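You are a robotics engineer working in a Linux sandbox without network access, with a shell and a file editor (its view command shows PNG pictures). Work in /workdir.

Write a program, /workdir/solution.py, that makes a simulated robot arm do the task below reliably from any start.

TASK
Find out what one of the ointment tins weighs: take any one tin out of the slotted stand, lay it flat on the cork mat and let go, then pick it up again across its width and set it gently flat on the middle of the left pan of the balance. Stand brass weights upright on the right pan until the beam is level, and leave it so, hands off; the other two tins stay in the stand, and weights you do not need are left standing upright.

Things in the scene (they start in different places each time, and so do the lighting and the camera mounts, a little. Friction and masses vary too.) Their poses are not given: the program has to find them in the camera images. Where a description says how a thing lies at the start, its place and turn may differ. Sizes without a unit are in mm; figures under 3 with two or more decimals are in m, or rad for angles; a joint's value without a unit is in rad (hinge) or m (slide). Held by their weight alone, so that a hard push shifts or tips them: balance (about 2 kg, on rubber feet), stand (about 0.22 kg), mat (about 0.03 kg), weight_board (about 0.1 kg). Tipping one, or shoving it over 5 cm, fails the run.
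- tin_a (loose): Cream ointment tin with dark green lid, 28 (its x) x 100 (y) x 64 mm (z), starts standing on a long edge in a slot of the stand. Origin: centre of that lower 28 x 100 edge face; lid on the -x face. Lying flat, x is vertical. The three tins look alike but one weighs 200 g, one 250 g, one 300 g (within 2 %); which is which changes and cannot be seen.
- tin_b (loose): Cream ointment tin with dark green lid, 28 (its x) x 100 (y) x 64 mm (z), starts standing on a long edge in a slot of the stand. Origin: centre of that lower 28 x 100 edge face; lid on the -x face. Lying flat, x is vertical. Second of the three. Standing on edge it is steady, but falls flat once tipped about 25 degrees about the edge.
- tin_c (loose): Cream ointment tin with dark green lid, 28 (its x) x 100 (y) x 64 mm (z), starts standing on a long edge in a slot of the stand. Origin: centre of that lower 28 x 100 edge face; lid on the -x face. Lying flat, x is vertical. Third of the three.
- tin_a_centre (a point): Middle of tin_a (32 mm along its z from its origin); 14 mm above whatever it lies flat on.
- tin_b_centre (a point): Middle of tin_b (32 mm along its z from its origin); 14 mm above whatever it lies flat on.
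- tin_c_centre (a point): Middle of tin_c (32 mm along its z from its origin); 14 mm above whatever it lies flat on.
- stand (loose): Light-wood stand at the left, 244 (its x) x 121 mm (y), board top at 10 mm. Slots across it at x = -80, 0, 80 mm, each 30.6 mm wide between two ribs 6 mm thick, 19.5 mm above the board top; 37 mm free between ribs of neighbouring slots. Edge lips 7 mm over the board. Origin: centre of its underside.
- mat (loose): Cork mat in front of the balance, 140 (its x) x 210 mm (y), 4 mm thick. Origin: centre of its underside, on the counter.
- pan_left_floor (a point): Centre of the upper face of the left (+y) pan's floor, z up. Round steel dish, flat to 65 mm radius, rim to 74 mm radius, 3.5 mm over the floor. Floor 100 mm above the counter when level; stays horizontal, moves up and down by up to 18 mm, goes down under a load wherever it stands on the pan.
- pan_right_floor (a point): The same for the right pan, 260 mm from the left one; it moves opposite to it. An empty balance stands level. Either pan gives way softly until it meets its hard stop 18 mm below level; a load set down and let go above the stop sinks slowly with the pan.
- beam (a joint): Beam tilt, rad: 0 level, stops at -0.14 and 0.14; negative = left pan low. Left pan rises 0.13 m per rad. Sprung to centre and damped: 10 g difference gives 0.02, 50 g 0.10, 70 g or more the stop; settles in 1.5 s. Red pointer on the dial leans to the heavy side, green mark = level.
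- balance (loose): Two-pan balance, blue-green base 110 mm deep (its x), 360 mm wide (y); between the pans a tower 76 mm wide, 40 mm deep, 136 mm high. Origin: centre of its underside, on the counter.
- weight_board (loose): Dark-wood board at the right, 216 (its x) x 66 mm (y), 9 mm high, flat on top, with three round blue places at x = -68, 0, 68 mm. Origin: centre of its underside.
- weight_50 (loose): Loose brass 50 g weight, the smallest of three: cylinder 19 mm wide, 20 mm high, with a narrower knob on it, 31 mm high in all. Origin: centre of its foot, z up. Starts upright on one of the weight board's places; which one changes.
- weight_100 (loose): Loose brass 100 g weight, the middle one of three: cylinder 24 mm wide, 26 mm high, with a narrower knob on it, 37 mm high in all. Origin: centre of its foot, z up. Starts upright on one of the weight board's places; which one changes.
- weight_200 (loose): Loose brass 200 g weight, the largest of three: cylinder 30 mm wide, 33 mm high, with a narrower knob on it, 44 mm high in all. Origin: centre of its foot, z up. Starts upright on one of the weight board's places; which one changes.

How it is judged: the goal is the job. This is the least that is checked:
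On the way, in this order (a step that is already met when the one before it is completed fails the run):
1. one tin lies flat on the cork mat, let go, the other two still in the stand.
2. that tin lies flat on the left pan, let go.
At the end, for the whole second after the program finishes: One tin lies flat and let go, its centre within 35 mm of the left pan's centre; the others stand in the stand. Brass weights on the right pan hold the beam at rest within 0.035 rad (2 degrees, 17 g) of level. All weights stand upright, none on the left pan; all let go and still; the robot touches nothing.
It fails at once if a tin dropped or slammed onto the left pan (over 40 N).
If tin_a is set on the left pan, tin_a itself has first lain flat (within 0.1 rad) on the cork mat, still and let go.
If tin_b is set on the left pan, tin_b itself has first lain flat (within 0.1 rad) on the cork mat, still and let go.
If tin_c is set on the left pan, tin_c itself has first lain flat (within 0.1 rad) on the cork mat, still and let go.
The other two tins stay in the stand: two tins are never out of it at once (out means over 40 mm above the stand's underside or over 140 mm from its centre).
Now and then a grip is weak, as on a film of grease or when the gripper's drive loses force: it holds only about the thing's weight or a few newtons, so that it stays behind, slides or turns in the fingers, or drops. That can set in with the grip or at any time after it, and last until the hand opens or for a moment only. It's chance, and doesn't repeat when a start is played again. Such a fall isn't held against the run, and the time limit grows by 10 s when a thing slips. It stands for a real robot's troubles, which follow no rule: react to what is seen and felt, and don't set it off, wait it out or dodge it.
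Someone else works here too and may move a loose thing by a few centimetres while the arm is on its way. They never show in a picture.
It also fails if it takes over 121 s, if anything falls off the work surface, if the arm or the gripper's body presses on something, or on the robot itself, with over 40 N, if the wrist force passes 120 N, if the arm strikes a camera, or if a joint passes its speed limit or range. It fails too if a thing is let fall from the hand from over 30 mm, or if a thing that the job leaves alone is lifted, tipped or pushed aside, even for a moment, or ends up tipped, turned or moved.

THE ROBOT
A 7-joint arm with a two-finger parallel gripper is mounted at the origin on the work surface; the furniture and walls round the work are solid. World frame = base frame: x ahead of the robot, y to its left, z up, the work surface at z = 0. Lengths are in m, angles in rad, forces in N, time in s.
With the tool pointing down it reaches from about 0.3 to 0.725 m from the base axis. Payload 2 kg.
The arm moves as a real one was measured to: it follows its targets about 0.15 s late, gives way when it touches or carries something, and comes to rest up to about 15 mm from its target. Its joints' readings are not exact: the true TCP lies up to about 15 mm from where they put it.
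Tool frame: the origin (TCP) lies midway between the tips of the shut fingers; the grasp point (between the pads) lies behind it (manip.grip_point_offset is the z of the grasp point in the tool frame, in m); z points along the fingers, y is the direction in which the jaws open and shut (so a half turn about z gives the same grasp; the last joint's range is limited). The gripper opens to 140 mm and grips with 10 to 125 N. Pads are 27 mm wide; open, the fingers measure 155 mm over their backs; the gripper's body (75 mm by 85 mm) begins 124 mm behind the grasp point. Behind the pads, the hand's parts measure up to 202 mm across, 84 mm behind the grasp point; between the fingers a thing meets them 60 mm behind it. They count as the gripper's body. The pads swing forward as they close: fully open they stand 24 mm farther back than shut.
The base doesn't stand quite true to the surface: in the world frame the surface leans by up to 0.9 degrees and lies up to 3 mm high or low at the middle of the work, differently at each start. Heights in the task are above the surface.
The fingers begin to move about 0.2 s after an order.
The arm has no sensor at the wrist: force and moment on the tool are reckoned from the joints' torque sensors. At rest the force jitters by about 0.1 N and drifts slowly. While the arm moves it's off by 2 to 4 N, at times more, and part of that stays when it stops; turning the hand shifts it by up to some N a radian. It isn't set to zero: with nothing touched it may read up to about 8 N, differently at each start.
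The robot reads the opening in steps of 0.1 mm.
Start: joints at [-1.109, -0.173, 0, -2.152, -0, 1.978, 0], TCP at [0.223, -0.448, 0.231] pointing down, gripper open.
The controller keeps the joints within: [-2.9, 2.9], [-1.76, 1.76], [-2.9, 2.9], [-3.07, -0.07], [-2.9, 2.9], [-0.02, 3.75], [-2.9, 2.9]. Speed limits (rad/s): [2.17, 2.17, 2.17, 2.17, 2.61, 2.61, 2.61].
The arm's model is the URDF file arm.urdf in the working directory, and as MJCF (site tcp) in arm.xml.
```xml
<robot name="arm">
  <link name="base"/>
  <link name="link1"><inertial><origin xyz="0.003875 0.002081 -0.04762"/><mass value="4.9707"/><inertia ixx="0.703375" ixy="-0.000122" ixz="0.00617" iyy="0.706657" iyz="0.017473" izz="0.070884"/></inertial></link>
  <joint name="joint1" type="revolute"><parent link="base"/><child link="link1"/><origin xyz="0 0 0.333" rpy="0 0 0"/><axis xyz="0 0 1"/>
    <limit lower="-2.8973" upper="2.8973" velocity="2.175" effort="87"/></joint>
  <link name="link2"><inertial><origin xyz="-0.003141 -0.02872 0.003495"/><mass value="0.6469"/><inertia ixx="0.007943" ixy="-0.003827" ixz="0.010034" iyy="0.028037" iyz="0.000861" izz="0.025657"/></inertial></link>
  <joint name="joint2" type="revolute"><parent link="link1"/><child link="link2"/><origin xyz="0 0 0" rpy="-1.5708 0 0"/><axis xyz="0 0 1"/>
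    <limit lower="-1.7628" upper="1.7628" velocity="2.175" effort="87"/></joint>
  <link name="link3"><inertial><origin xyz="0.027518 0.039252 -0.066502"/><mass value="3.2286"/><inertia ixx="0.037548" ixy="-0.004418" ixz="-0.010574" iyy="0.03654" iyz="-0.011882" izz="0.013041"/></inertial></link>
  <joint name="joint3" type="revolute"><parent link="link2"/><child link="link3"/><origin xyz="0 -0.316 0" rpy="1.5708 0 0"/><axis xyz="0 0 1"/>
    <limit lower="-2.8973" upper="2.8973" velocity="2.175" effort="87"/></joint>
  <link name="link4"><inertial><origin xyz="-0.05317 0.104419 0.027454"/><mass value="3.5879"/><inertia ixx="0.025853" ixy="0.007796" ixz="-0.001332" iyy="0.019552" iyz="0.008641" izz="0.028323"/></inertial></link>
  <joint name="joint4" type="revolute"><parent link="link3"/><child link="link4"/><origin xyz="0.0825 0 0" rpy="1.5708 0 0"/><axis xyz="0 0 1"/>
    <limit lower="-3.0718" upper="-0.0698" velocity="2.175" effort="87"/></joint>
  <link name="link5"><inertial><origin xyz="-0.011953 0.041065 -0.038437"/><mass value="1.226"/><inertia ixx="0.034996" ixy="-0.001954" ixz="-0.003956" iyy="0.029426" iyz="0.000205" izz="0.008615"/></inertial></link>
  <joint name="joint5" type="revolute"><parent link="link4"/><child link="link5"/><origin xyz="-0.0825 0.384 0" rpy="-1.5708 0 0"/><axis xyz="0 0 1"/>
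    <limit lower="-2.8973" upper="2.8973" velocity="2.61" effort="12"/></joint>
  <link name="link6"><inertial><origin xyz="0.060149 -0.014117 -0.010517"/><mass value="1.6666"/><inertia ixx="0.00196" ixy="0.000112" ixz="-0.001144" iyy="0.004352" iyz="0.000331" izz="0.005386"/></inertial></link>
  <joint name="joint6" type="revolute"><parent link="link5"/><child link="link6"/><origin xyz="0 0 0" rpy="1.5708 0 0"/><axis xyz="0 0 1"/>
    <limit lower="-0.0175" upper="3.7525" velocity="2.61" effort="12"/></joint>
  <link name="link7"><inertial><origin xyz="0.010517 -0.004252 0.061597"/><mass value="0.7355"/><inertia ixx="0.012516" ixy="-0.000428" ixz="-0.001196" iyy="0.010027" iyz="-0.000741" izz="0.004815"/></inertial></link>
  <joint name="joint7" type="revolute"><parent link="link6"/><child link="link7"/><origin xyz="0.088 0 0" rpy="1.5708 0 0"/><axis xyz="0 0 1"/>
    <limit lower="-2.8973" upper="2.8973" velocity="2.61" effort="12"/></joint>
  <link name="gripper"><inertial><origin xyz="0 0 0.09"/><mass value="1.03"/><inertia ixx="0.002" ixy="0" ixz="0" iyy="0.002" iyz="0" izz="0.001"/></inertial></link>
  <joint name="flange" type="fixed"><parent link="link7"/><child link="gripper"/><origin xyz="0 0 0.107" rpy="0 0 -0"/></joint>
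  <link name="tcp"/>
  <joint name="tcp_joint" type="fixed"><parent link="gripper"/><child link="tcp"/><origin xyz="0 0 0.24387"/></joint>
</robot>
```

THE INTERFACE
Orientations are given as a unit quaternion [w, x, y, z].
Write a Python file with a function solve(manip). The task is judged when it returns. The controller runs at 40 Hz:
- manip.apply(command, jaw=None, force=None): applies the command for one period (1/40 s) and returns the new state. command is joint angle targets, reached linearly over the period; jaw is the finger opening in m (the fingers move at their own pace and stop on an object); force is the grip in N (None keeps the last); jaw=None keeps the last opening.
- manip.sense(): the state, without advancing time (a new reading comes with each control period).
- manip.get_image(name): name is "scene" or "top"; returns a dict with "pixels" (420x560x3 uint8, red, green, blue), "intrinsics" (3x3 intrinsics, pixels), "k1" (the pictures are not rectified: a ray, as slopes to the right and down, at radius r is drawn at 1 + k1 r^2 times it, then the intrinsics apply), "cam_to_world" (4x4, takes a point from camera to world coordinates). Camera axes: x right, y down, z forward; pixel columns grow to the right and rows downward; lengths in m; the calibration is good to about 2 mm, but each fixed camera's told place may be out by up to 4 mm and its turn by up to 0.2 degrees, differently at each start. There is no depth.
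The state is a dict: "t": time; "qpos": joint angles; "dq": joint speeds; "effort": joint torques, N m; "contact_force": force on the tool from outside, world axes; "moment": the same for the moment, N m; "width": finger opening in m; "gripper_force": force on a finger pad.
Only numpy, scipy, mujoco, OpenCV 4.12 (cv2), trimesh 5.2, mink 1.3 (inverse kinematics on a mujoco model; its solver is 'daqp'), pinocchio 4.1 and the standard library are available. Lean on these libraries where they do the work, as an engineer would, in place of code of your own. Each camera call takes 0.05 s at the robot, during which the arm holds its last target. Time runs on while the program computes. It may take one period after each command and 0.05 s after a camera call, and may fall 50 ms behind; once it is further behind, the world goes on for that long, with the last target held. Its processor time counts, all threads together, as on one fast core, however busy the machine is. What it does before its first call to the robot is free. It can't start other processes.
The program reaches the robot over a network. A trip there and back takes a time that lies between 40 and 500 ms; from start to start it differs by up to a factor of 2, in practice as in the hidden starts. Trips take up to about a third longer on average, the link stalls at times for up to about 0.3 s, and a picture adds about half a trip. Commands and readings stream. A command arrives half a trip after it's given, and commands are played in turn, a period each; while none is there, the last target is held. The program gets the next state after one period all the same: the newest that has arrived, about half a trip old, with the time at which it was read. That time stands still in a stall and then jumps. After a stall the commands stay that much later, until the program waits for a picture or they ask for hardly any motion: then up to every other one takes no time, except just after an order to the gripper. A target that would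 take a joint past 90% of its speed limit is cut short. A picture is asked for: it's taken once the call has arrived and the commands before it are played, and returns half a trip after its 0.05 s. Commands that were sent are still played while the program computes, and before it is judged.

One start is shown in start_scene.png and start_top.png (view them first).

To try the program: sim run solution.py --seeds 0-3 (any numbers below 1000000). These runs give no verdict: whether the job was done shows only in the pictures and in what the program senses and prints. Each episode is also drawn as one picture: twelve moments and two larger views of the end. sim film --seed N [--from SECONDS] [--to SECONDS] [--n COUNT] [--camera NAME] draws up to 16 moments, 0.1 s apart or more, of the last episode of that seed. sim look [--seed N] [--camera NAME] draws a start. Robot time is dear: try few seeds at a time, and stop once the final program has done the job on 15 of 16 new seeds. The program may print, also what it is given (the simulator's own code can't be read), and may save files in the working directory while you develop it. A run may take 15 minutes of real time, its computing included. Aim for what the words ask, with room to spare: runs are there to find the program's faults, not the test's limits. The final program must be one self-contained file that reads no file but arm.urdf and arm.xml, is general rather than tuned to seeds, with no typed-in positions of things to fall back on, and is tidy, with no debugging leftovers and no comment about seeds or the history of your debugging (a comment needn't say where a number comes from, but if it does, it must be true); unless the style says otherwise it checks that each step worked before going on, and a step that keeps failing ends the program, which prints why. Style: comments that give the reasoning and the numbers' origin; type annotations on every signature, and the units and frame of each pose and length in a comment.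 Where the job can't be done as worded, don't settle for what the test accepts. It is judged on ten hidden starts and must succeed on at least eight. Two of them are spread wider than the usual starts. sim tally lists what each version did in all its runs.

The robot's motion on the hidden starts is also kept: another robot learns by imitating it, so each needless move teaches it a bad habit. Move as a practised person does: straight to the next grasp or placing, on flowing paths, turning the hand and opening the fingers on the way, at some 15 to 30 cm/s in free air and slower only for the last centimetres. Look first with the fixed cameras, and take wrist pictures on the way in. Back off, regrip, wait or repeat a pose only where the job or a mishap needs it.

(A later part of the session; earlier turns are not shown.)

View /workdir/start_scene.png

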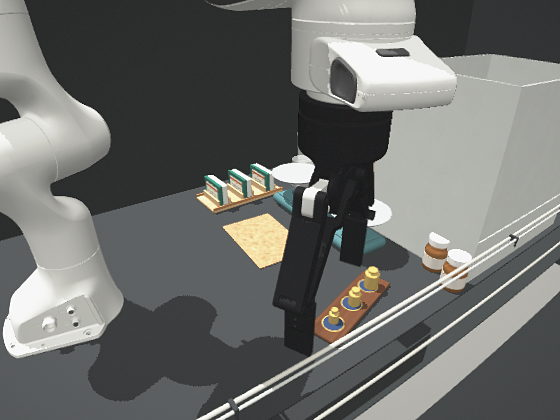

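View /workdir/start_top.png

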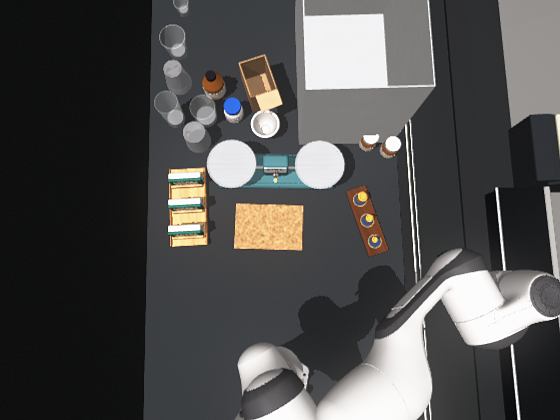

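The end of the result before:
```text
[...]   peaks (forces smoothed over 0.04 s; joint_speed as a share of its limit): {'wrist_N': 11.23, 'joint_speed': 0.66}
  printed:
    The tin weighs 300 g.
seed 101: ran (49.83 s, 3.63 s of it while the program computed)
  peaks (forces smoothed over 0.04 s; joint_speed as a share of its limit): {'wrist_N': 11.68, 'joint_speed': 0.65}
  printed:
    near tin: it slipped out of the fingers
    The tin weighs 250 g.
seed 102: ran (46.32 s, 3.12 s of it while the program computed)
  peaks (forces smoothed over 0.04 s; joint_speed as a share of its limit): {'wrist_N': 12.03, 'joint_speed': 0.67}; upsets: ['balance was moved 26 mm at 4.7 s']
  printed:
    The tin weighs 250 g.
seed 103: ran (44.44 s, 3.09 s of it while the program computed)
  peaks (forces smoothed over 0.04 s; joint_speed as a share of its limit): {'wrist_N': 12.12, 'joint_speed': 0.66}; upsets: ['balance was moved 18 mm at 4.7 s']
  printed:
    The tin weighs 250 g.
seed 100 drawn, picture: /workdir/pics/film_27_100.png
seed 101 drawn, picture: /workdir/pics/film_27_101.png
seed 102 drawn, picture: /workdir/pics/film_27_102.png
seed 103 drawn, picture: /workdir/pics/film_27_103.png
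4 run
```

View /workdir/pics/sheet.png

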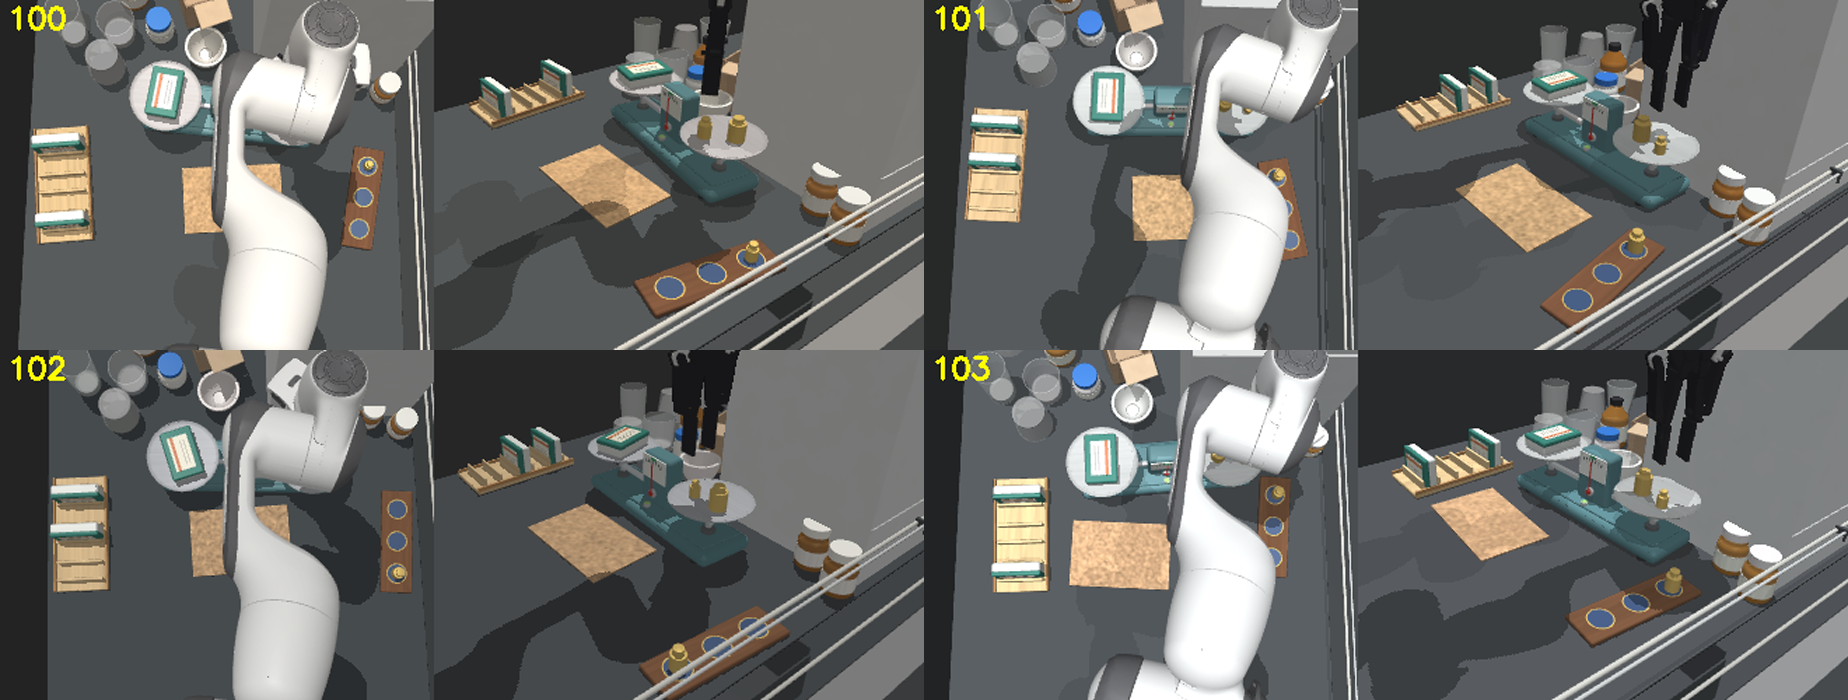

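```bash
cd /workdir; sim run solution.py --seeds 104-109 | grep -v drawn; python dev/sheet.py 104 105 106 107 108 109
```

View /workdir/pics/sheet.png

```text
seed 104: ran (46.93 s, 3.24 s of it while the program computed)
  peaks (forces smoothed over 0.04 s; joint_speed as a share of its limit): {'wrist_N': 12.89, 'joint_speed': 0.65}
  printed:
    The tin weighs 250 g.
seed 105: ran (35.59 s, 2.73 s of it while the program computed)
  peaks (forces smoothed over 0.04 s; joint_speed as a share of its limit): {'wrist_N': 11.96, 'joint_speed': 0.64}; upsets: ['balance was moved 29 mm at 11.5 s']
  printed:
    The tin weighs 200 g.
seed 106: ran (50.23 s, 3.2 s of it while the program computed)
  peaks (forces smoothed over 0.04 s; joint_speed as a share of its limit): {'wrist_N': 13.87, 'joint_speed': 0.65}
  printed:
    50 g weight: it slipped out of the fingers
    The tin weighs 250 g.
seed 107: ran (33.39 s, 2.38 s of it while the program computed)
  peaks (forces smoothed over 0.04 s; joint_speed as a share of its limit): {'wrist_N': 11.19, 'joint_speed': 0.65}
  printed:
    The tin weighs 200 g.
seed 108: ran (47.54 s, 2.2 s of it while the program computed)
  peaks (forces smoothed over 0.04 s; joint_speed as a share of its limit): {'wrist_N': 13.85, 'joint_speed': 0.66}; upsets: ['balance was moved 27 mm at 3.8 s']
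  printed:
    The tin weighs 300 g.
seed 109: ran (43.7 s, 2.8 s of it while the program computed)
  peaks (forces smoothed over 0.04 s; joint_speed as a share of its limit): {'wrist_N': 14.28, 'joint_speed': 0.65}
  printed:
    The tin weighs 300 g.
6 run
```

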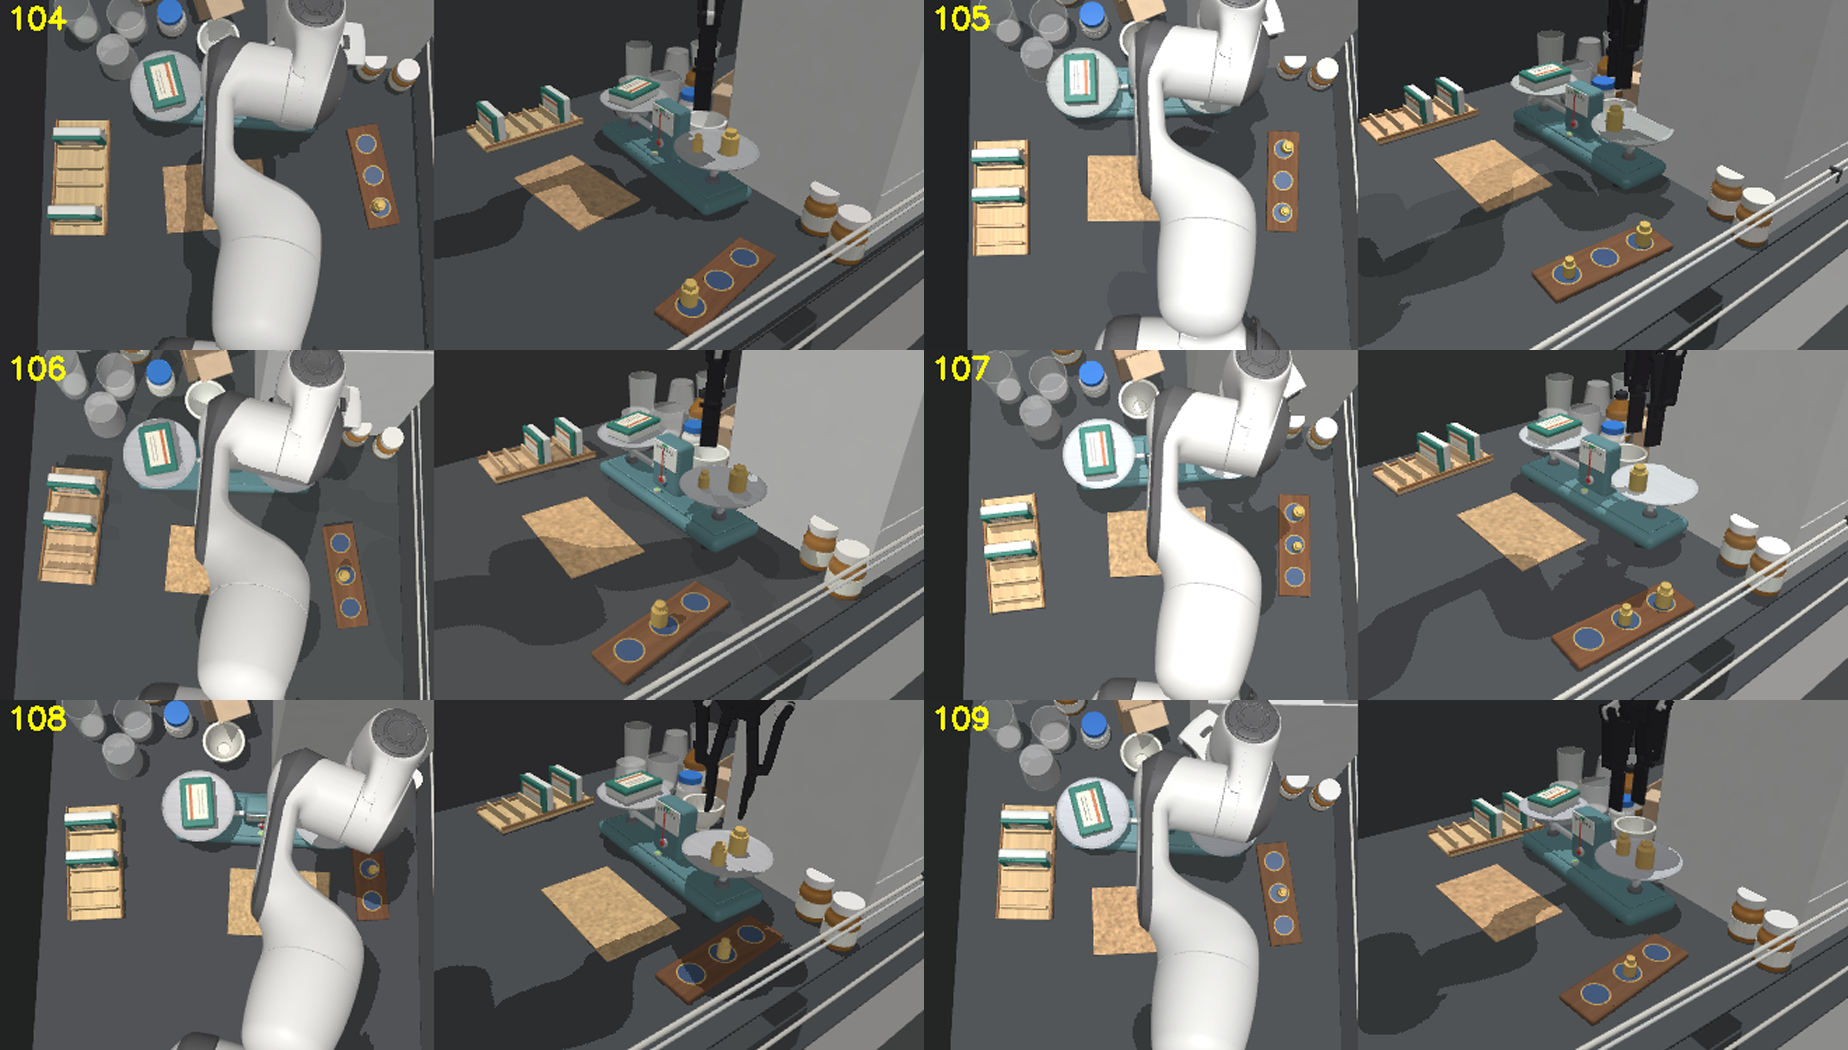

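```bash
cd /workdir; sim run solution.py --seeds 110-115 | grep -v drawn; python dev/sheet.py 110 111 112 113 114 115; sim tally | tail -4
```

View /workdir/pics/sheet.png

```text
seed 110: ran (44.08 s, 2.27 s of it while the program computed)
  peaks (forces smoothed over 0.04 s; joint_speed as a share of its limit): {'wrist_N': 13.57, 'joint_speed': 0.65}
  printed:
    The tin weighs 250 g.
seed 111: ran (46.47 s, 2.97 s of it while the program computed)
  peaks (forces smoothed over 0.04 s; joint_speed as a share of its limit): {'wrist_N': 11.11, 'joint_speed': 0.66}
  printed:
    The tin weighs 300 g.
seed 112: ran (58.67 s, 3.09 s of it while the program computed)
  peaks (forces smoothed over 0.04 s; joint_speed as a share of its limit): {'wrist_N': 11.77, 'joint_speed': 0.66}
  printed:
    near tin: it slipped out of the fingers
    near tin: it slipped out of the fingers
    The tin weighs 300 g.
seed 113: ran (45.33 s, 2.88 s of it while the program computed)
  peaks (forces smoothed over 0.04 s; joint_speed as a share of its limit): {'wrist_N': 12.14, 'joint_speed': 0.65}
  printed:
    The tin weighs 250 g.
seed 114: ran (34.12 s, 1.65 s of it while the program computed)
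  peaks (forces smoothed over 0.04 s; joint_speed as a share of its limit): {'wrist_N': 11.69, 'joint_speed': 0.65}
  printed:
    The tin weighs 200 g.
seed 115: ran (32.72 s, 1.56 s of it while the program computed)
  peaks (forces smoothed over 0.04 s; joint_speed as a share of its limit): {'wrist_N': 12.09, 'joint_speed': 0.66}
  printed:
    The tin weighs 200 g.
6 run
version 9, dev/rec.py: 6 runs, on seeds 10-15; peak wrist force 14 N, highest fall 2 mm, largest shift of a thing to be left alone 0 mm
version 10, dev/injA.py: 1 runs, on seeds 7; peak wrist force 14 N, highest fall 107 mm, largest shift of a thing to be left alone 32 mm
version 11, dev/injB.py: 1 runs, on seeds 9; peak wrist force 12 N, highest fall 109 mm, largest shift of a thing to be left alone 4 mm
version 12, solution.py as it stands: 16 runs, on seeds 100-115; peak wrist force 14 N, highest fall 32 mm, largest shift of a thing to be left alone 0 mm
```

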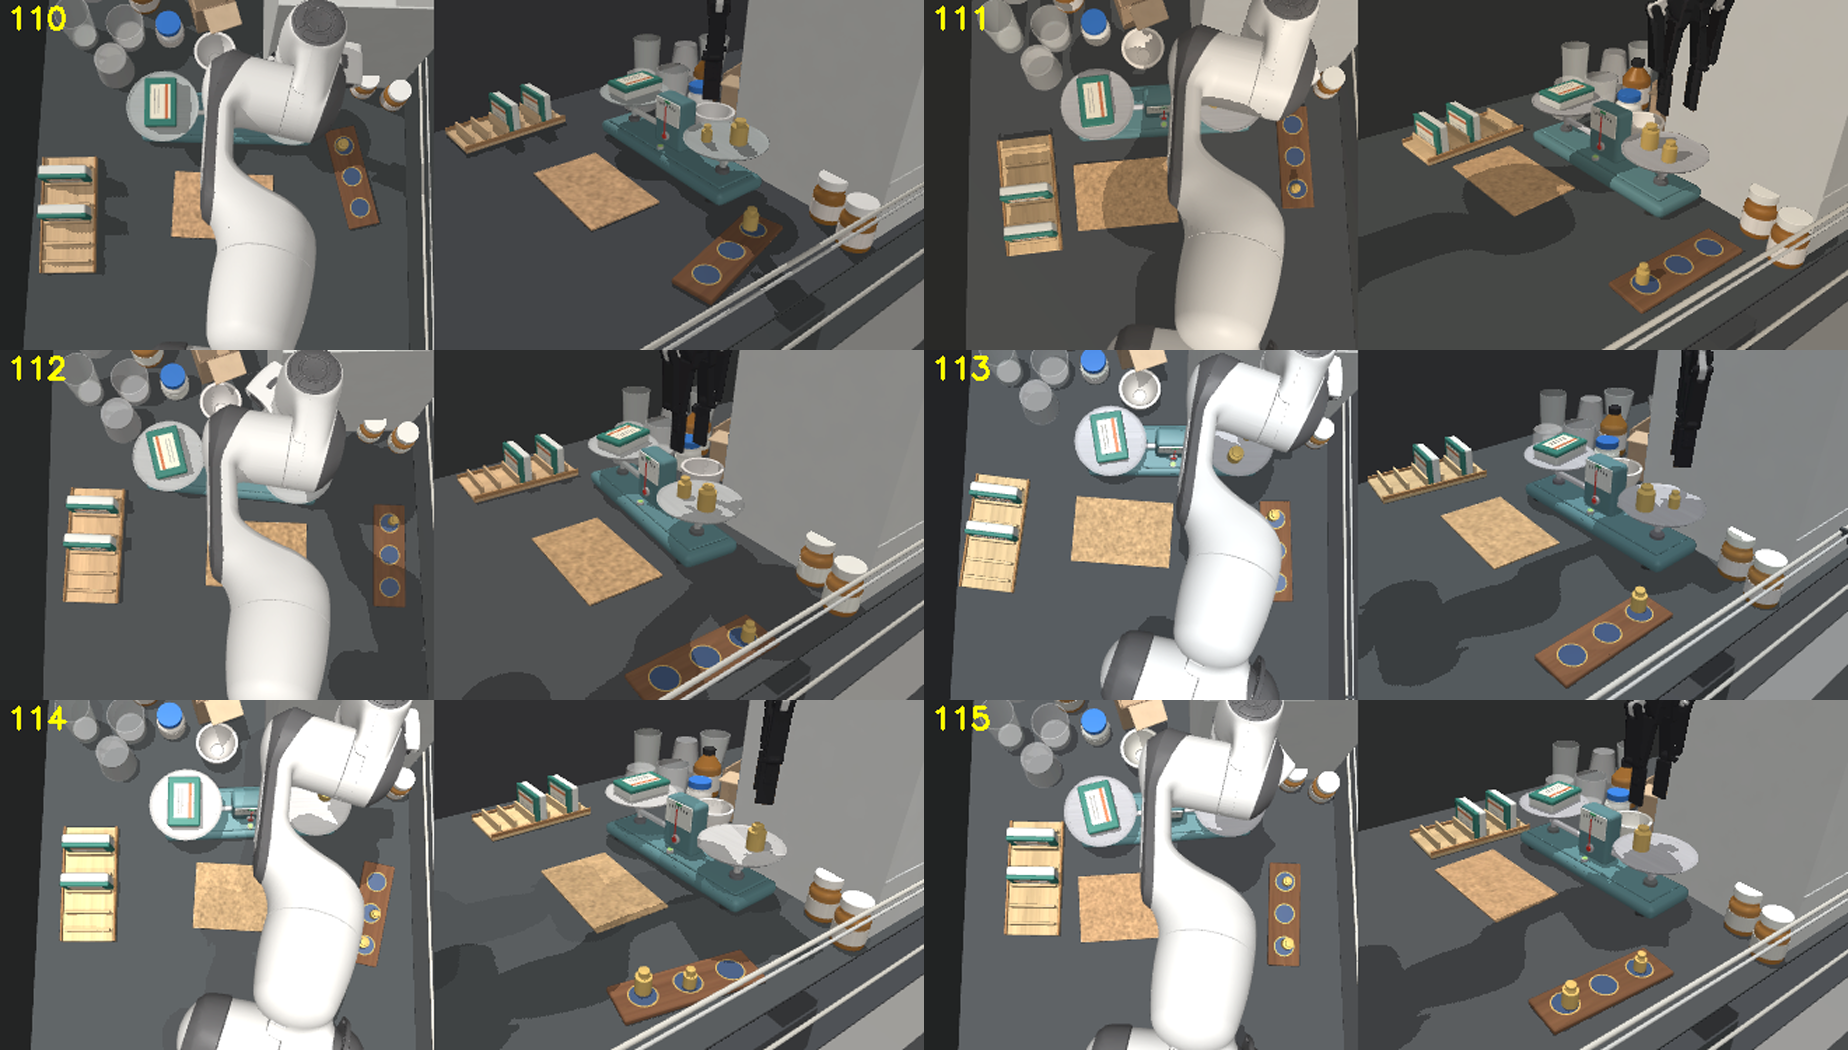

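```bash
cd /workdir; sim film --seed 112 --from 6 --to 30 --n 16 --camera scene; python dev/ev.py data/r_221736046.pkl x | grep -E "track +(mat|board|stand|balance)" | cut -c1-130 | awk '{print}' | grep -vE "d=\[-?[0-2]\.[0-9], -?[0-2]\.[0-9]," 
```

```text
picture: /workdir/pics/part_0_112.png
```

View /workdir/pics/part_0_112.png

```bash
cd /workdir; python - <<'E'
import pickle,numpy as np
log,pics,ev=pickle.load(open('data/r_221736046.pkl','rb'))
p0=ev[0]['poses'] if ev[0]['f']=='survey' else next(e for e in ev if e['f']=='survey')['poses']
last=None
for e in ev:
    if e['f']=='look':
        print('%.1f'%e['t'],{n:round(1e3*float(np.linalg.norm(e['poses'][n][:2,3]-p0[n][:2,3]))) for n in e['poses'] if n in p0 and 'pan' not in n})
E
```

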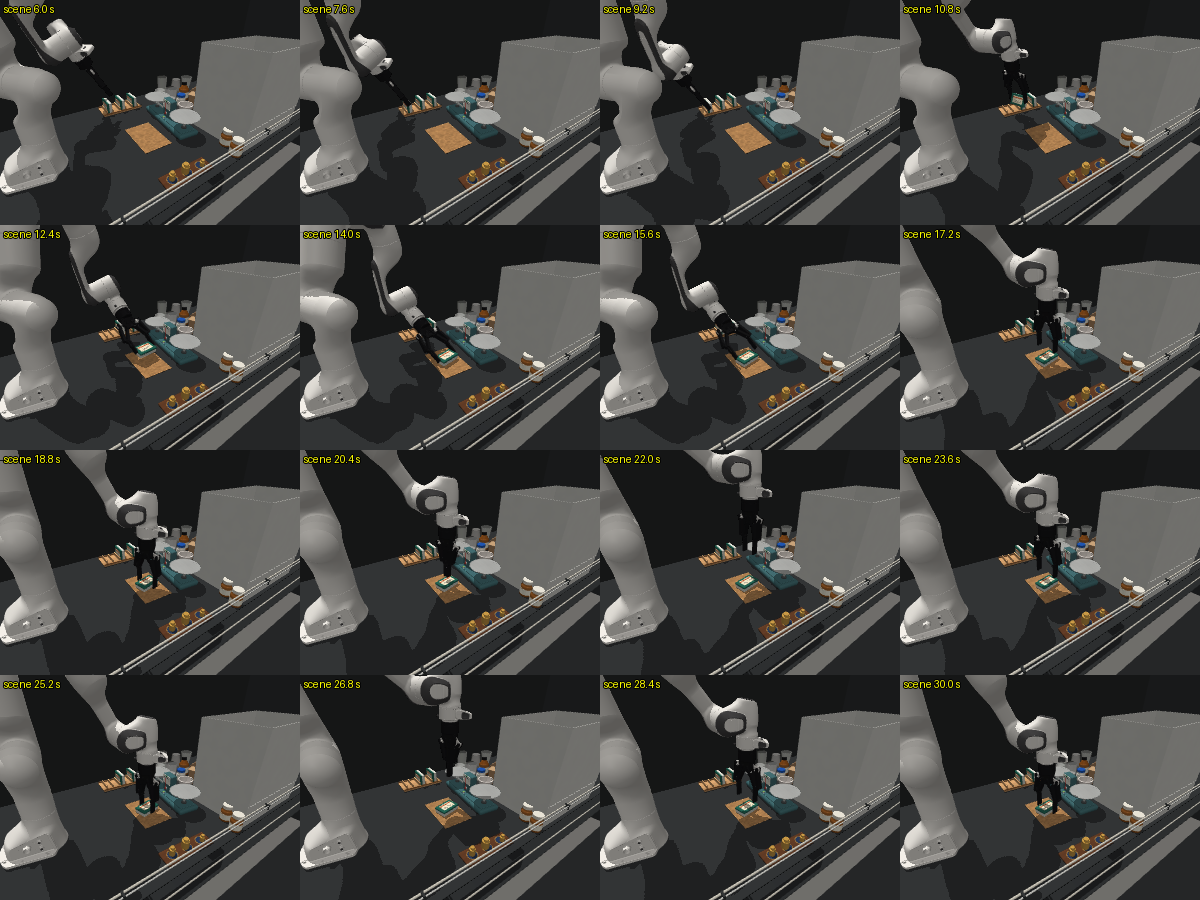

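```text
6.0 {'balance': 0, 'mat': 0, 'stand': 0, 'board': 0, 'near tin': 0, 'middle tin': 0, 'far tin': 0, '50 g weight': 0, '100 g weight': 0, '200 g weight': 0}
11.8 {'balance': 2, 'mat': 1, 'stand': 1, 'board': 0, 'near tin': 1, 'middle tin': 1, '50 g weight': 0, '100 g weight': 0, '200 g weight': 1, 'far tin': 211}
15.8 {'balance': 1, 'mat': 44, 'stand': 4, 'board': 0, 'near tin': 3, 'middle tin': 4, '50 g weight': 0, '100 g weight': 0, '200 g weight': 0, 'far tin': 259}
20.1 {'balance': 1, 'mat': 44, 'stand': 2, 'board': 0, 'near tin': 1, 'middle tin': 2, '50 g weight': 1, '100 g weight': 0, '200 g weight': 0, 'far tin': 138}
24.3 {'balance': 2, 'mat': 44, 'stand': 3, 'board': 0, 'near tin': 3, 'middle tin': 3, '50 g weight': 0, '100 g weight': 0, '200 g weight': 0}
28.0 {'balance': 2, 'mat': 45, 'stand': 4, 'board': 1, 'near tin': 3, 'middle tin': 4, '50 g weight': 1, '100 g weight': 1, '200 g weight': 1, 'far tin': 335}
33.0 {'balance': 2, 'mat': 43, 'stand': 4, 'board': 0, 'near tin': 3, 'middle tin': 4, '50 g weight': 0, '100 g weight': 0, '200 g weight': 0}
37.6 {'balance': 2, 'mat': 43, 'stand': 4, 'board': 1, 'near tin': 3, 'middle tin': 4, '50 g weight': 1, '100 g weight': 1, '200 g weight': 1, 'far tin': 164}
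42.1 {'balance': 2, 'mat': 44, 'stand': 4, 'board': 1, 'near tin': 3, 'middle tin': 4, '50 g weight': 0, '100 g weight': 0, 'far tin': 160}
43.4 {'balance': 2, 'mat': 44, 'stand': 4, 'board': 1, 'near tin': 3, 'middle tin': 4, '50 g weight': 0, '100 g weight': 0, 'far tin': 160, '200 g weight': 116}
47.4 {'balance': 2, 'mat': 44, 'stand': 4, 'board': 2, 'near tin': 3, 'middle tin': 4, '50 g weight': 6, '100 g weight': 1, 'far tin': 160, '200 g weight': 116}
51.2 {'balance': 2, 'mat': 44, 'stand': 2, 'board': 2, 'near tin': 2, 'middle tin': 2, '50 g weight': 5, '100 g weight': 1, 'far tin': 161, '200 g weight': 45}
56.0 {'balance': 2, 'mat': 43, 'stand': 4, 'board': 2, 'near tin': 3, 'middle tin': 4, '50 g weight': 5, '100 g weight': 0, 'far tin': 158}
59.9 {'balance': 3, 'mat': 43, 'stand': 4, 'board': 7, 'near tin': 3, 'middle tin': 4, '50 g weight': 8, '100 g weight': 4, 'far tin': 159, '200 g weight': 254}
65.1 {'balance': 2, 'mat': 43, 'stand': 4, 'board': 7, 'near tin': 3, 'middle tin': 4, '50 g weight': 8, '100 g weight': 4, 'far tin': 158}
69.0 {'balance': 0, 'mat': 45, 'stand': 1, 'board': 8, 'near tin': 0, 'middle tin': 1, '50 g weight': 7, '100 g weight': 5, 'far tin': 158, '200 g weight': 160}
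71.7 {'balance': 2, 'mat': 44, 'stand': 3, 'board': 9, 'near tin': 2, 'middle tin': 3, '50 g weight': 6, '100 g weight': 5, 'far tin': 160, '200 g weight': 156}
75.9 {'balance': 1, 'mat': 45, 'stand': 3, 'board': 8, 'near tin': 2, 'middle tin': 3, '100 g weight': 5, 'far tin': 160, '200 g weight': 155}
79.7 {'balance': 1, 'mat': 44, 'stand': 3, 'board': 8, 'near tin': 2, 'middle tin': 3, '100 g weight': 4, 'far tin': 159, '200 g weight': 155, '50 g weight': 230}
```

```bash
cd /workdir; sim film --seed 112 --from 19.6 --to 21.1 --n 16 --camera scene; sim film --seed 112 --from 25.0 --to 26.5 --n 16 --camera scene; ls -t pics | head -3; python - <<'E'
import cv2,glob,os,numpy as np
fs=sorted(glob.glob('pics/part_*_112.png'),key=os.path.getmtime)[-2:]
R=[]
for f in fs:
    im=cv2.imread(f);T=[im[r*225:(r+1)*225,c*300:(c+1)*300][70:160,115:185] for r in range(4) for c in range(4)]
    R+=[np.hstack(T[:8]),np.hstack(T[8:])]
im=np.vstack(R);im=(255*(im/255.)**.6).astype(np.uint8);cv2.imwrite('pics/a.png',cv2.resize(im,None,fx=3,fy=3,interpolation=cv2.INTER_CUBIC))
E
```

View /workdir/pics/a.png

```text
picture: /workdir/pics/part_1_112.png
picture: /workdir/pics/part_2_112.png
part_2_112.png
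part_1_112.png
part_0_112.png
```

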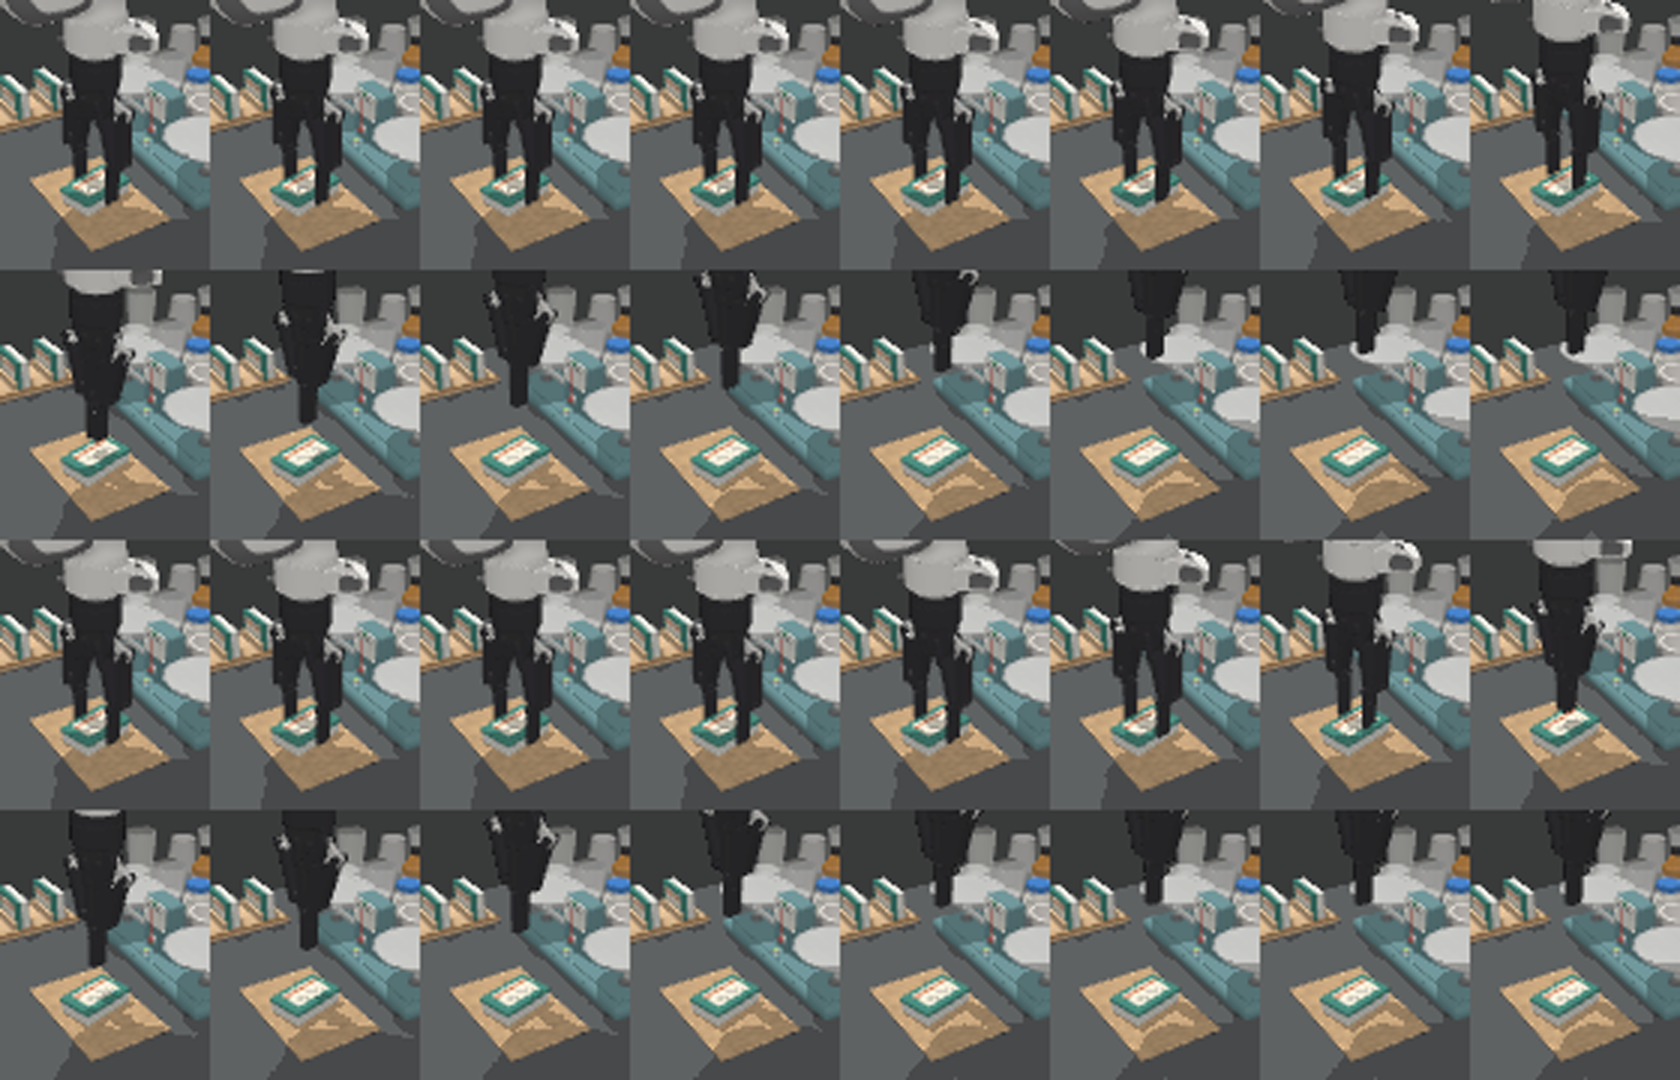

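```bash
cd /workdir; sim film --seed 101 --from 7 --to 25 --n 16 --camera scene; sim film --seed 106 --from 35 --to 48 --n 16 --camera scene
```

```text
picture: /workdir/pics/part_3_101.png
picture: /workdir/pics/part_4_106.png
```

View /workdir/pics/part_3_101.png

View /workdir/pics/part_4_106.png

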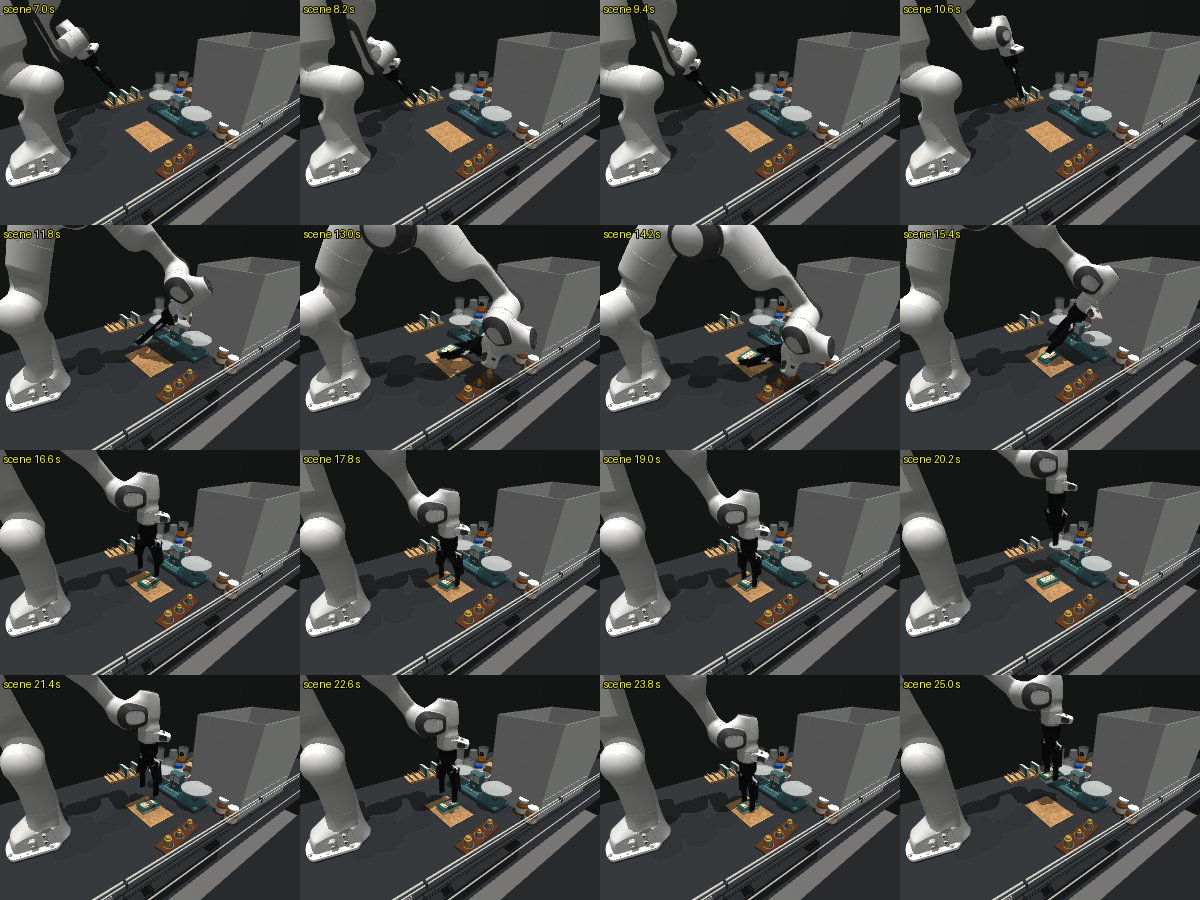

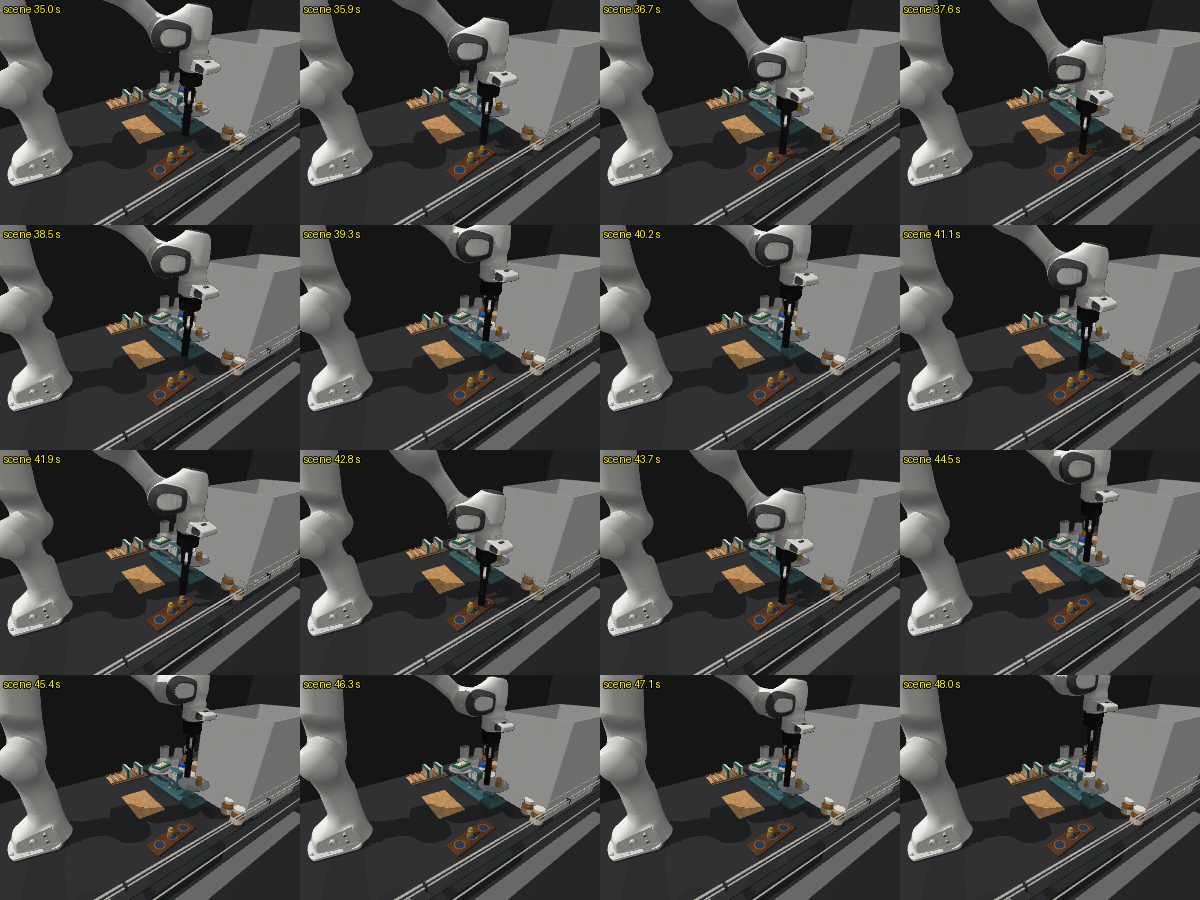

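```bash
cd /workdir; cat > dev/zoom.py <<'E'
import cv2,sys,subprocess,numpy as np,re
seed,a,b,x0,x1,y0,y1=sys.argv[1:8];x0,x1,y0,y1=map(int,(x0,x1,y0,y1))
o=subprocess.run(['sim','film','--seed',seed,'--from',a,'--to',b,'--n','16','--camera','scene'],capture_output=True,text=True).stdout
im=cv2.imread(re.search(r'/\S+png',o).group(0));T=[im[r*225:(r+1)*225,c*300:(c+1)*300][y0:y1,x0:x1] for r in range(4) for c in range(4)]
im=np.vstack([np.hstack(T[:8]),np.hstack(T[8:])]);im=(255*(im/255.)**.6).astype(np.uint8);cv2.imwrite(sys.argv[8],cv2.resize(im,None,fx=3,fy=3,interpolation=cv2.INTER_CUBIC))
E
python dev/zoom.py 101 18.8 20.3 115 185 70 160 pics/a.png; python dev/zoom.py 106 37.3 38.8 150 220 90 180 pics/b.png; python -c "
import cv2,numpy as np;cv2.imwrite('pics/a.png',np.vstack([cv2.imread('pics/a.png'),cv2.imread('pics/b.png')]))"
```

View /workdir/pics/a.png

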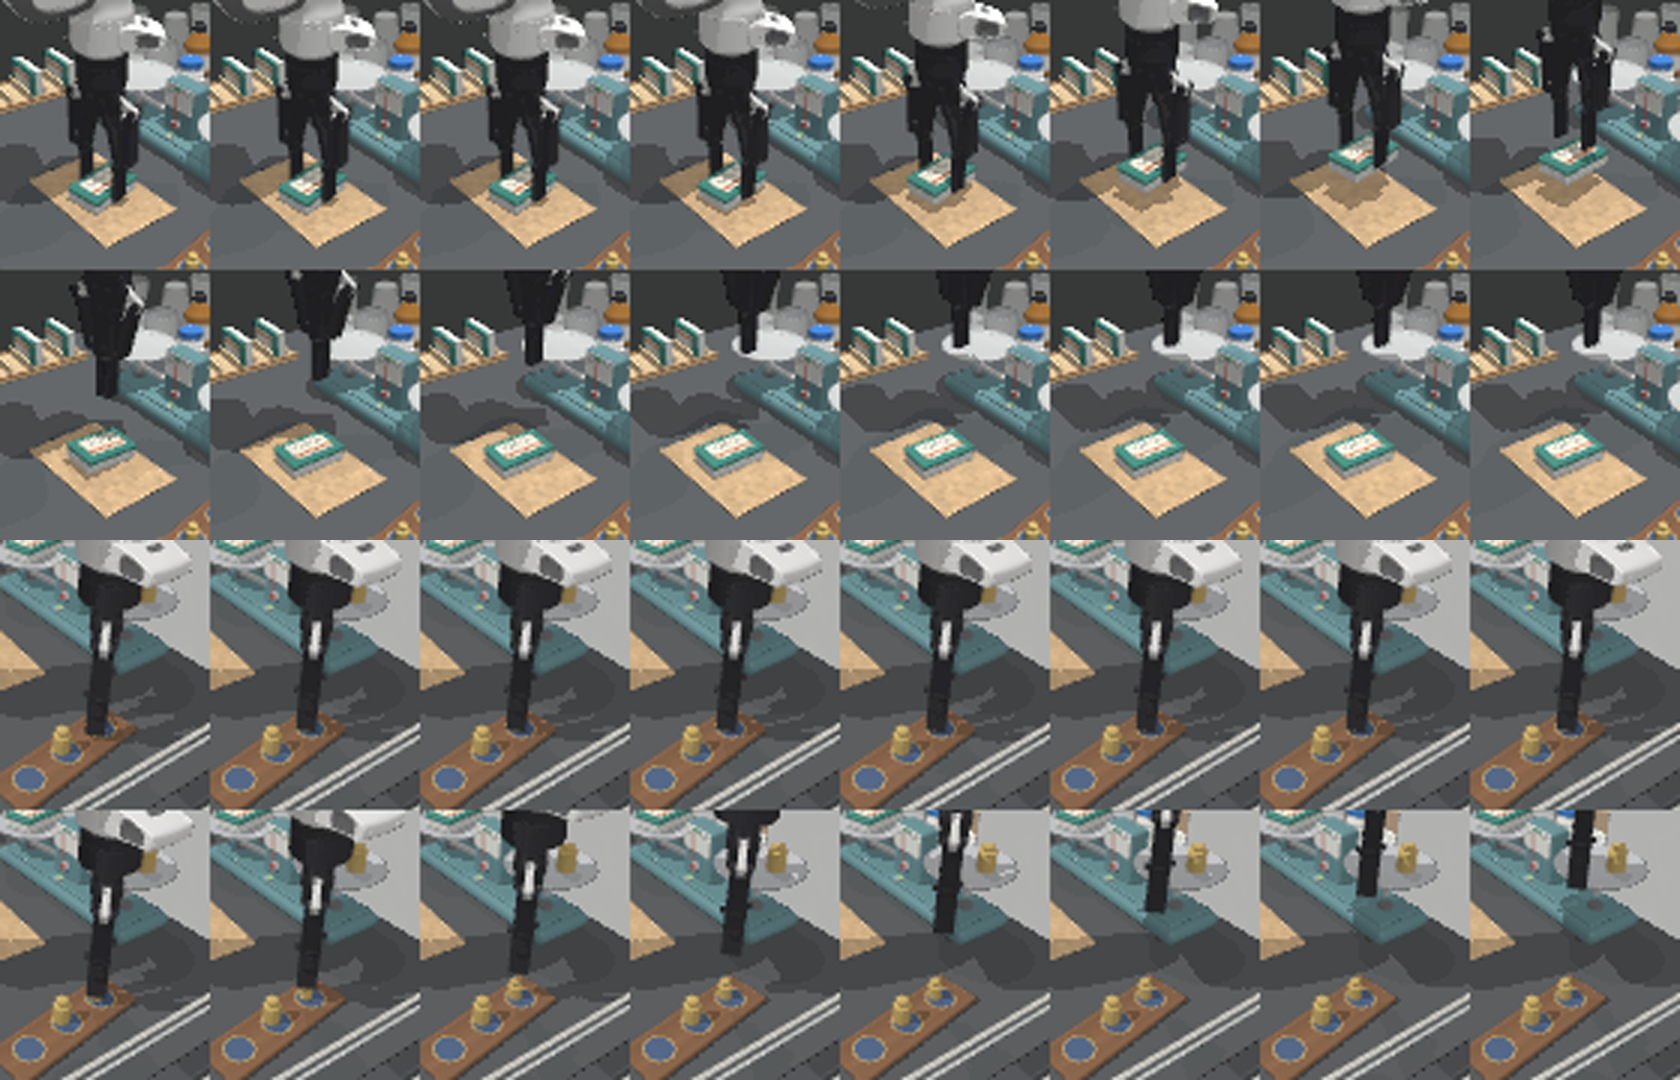

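```bash
cd /workdir; md5sum solution.py; python - <<'E'
import ast,re,collections
s=open('solution.py').read();t=ast.parse(s)
for n in ast.walk(t):
    if isinstance(n,ast.FunctionDef):
        a=n.args;al=a.args+a.kwonlyargs+[x for x in(a.vararg,a.kwarg) if x]
        if n.returns is None or any(x.annotation is None and x.arg!='self' for x in al): print('annot',n.name)
names=[n.name for n in ast.walk(t) if isinstance(n,(ast.FunctionDef,ast.ClassDef))]+[x.id for n in t.body if isinstance(n,ast.Assign) for x in ast.walk(n) if isinstance(x,ast.Name) and isinstance(x.ctx,ast.Store)]+[a.asname or a.name for n in t.body if isinstance(n,(ast.Import,ast.ImportFrom)) for a in n.names]
print([n for n in names if len(re.findall(r'\b'+n+r'\b',s))<2]);print(re.findall(r'(?i).*(?:seed|debug|open\(|pickle).*',s))
E
```

```text
39be91ca34f8570b70494f626264c79d  solution.py
['annotations']
[]
```

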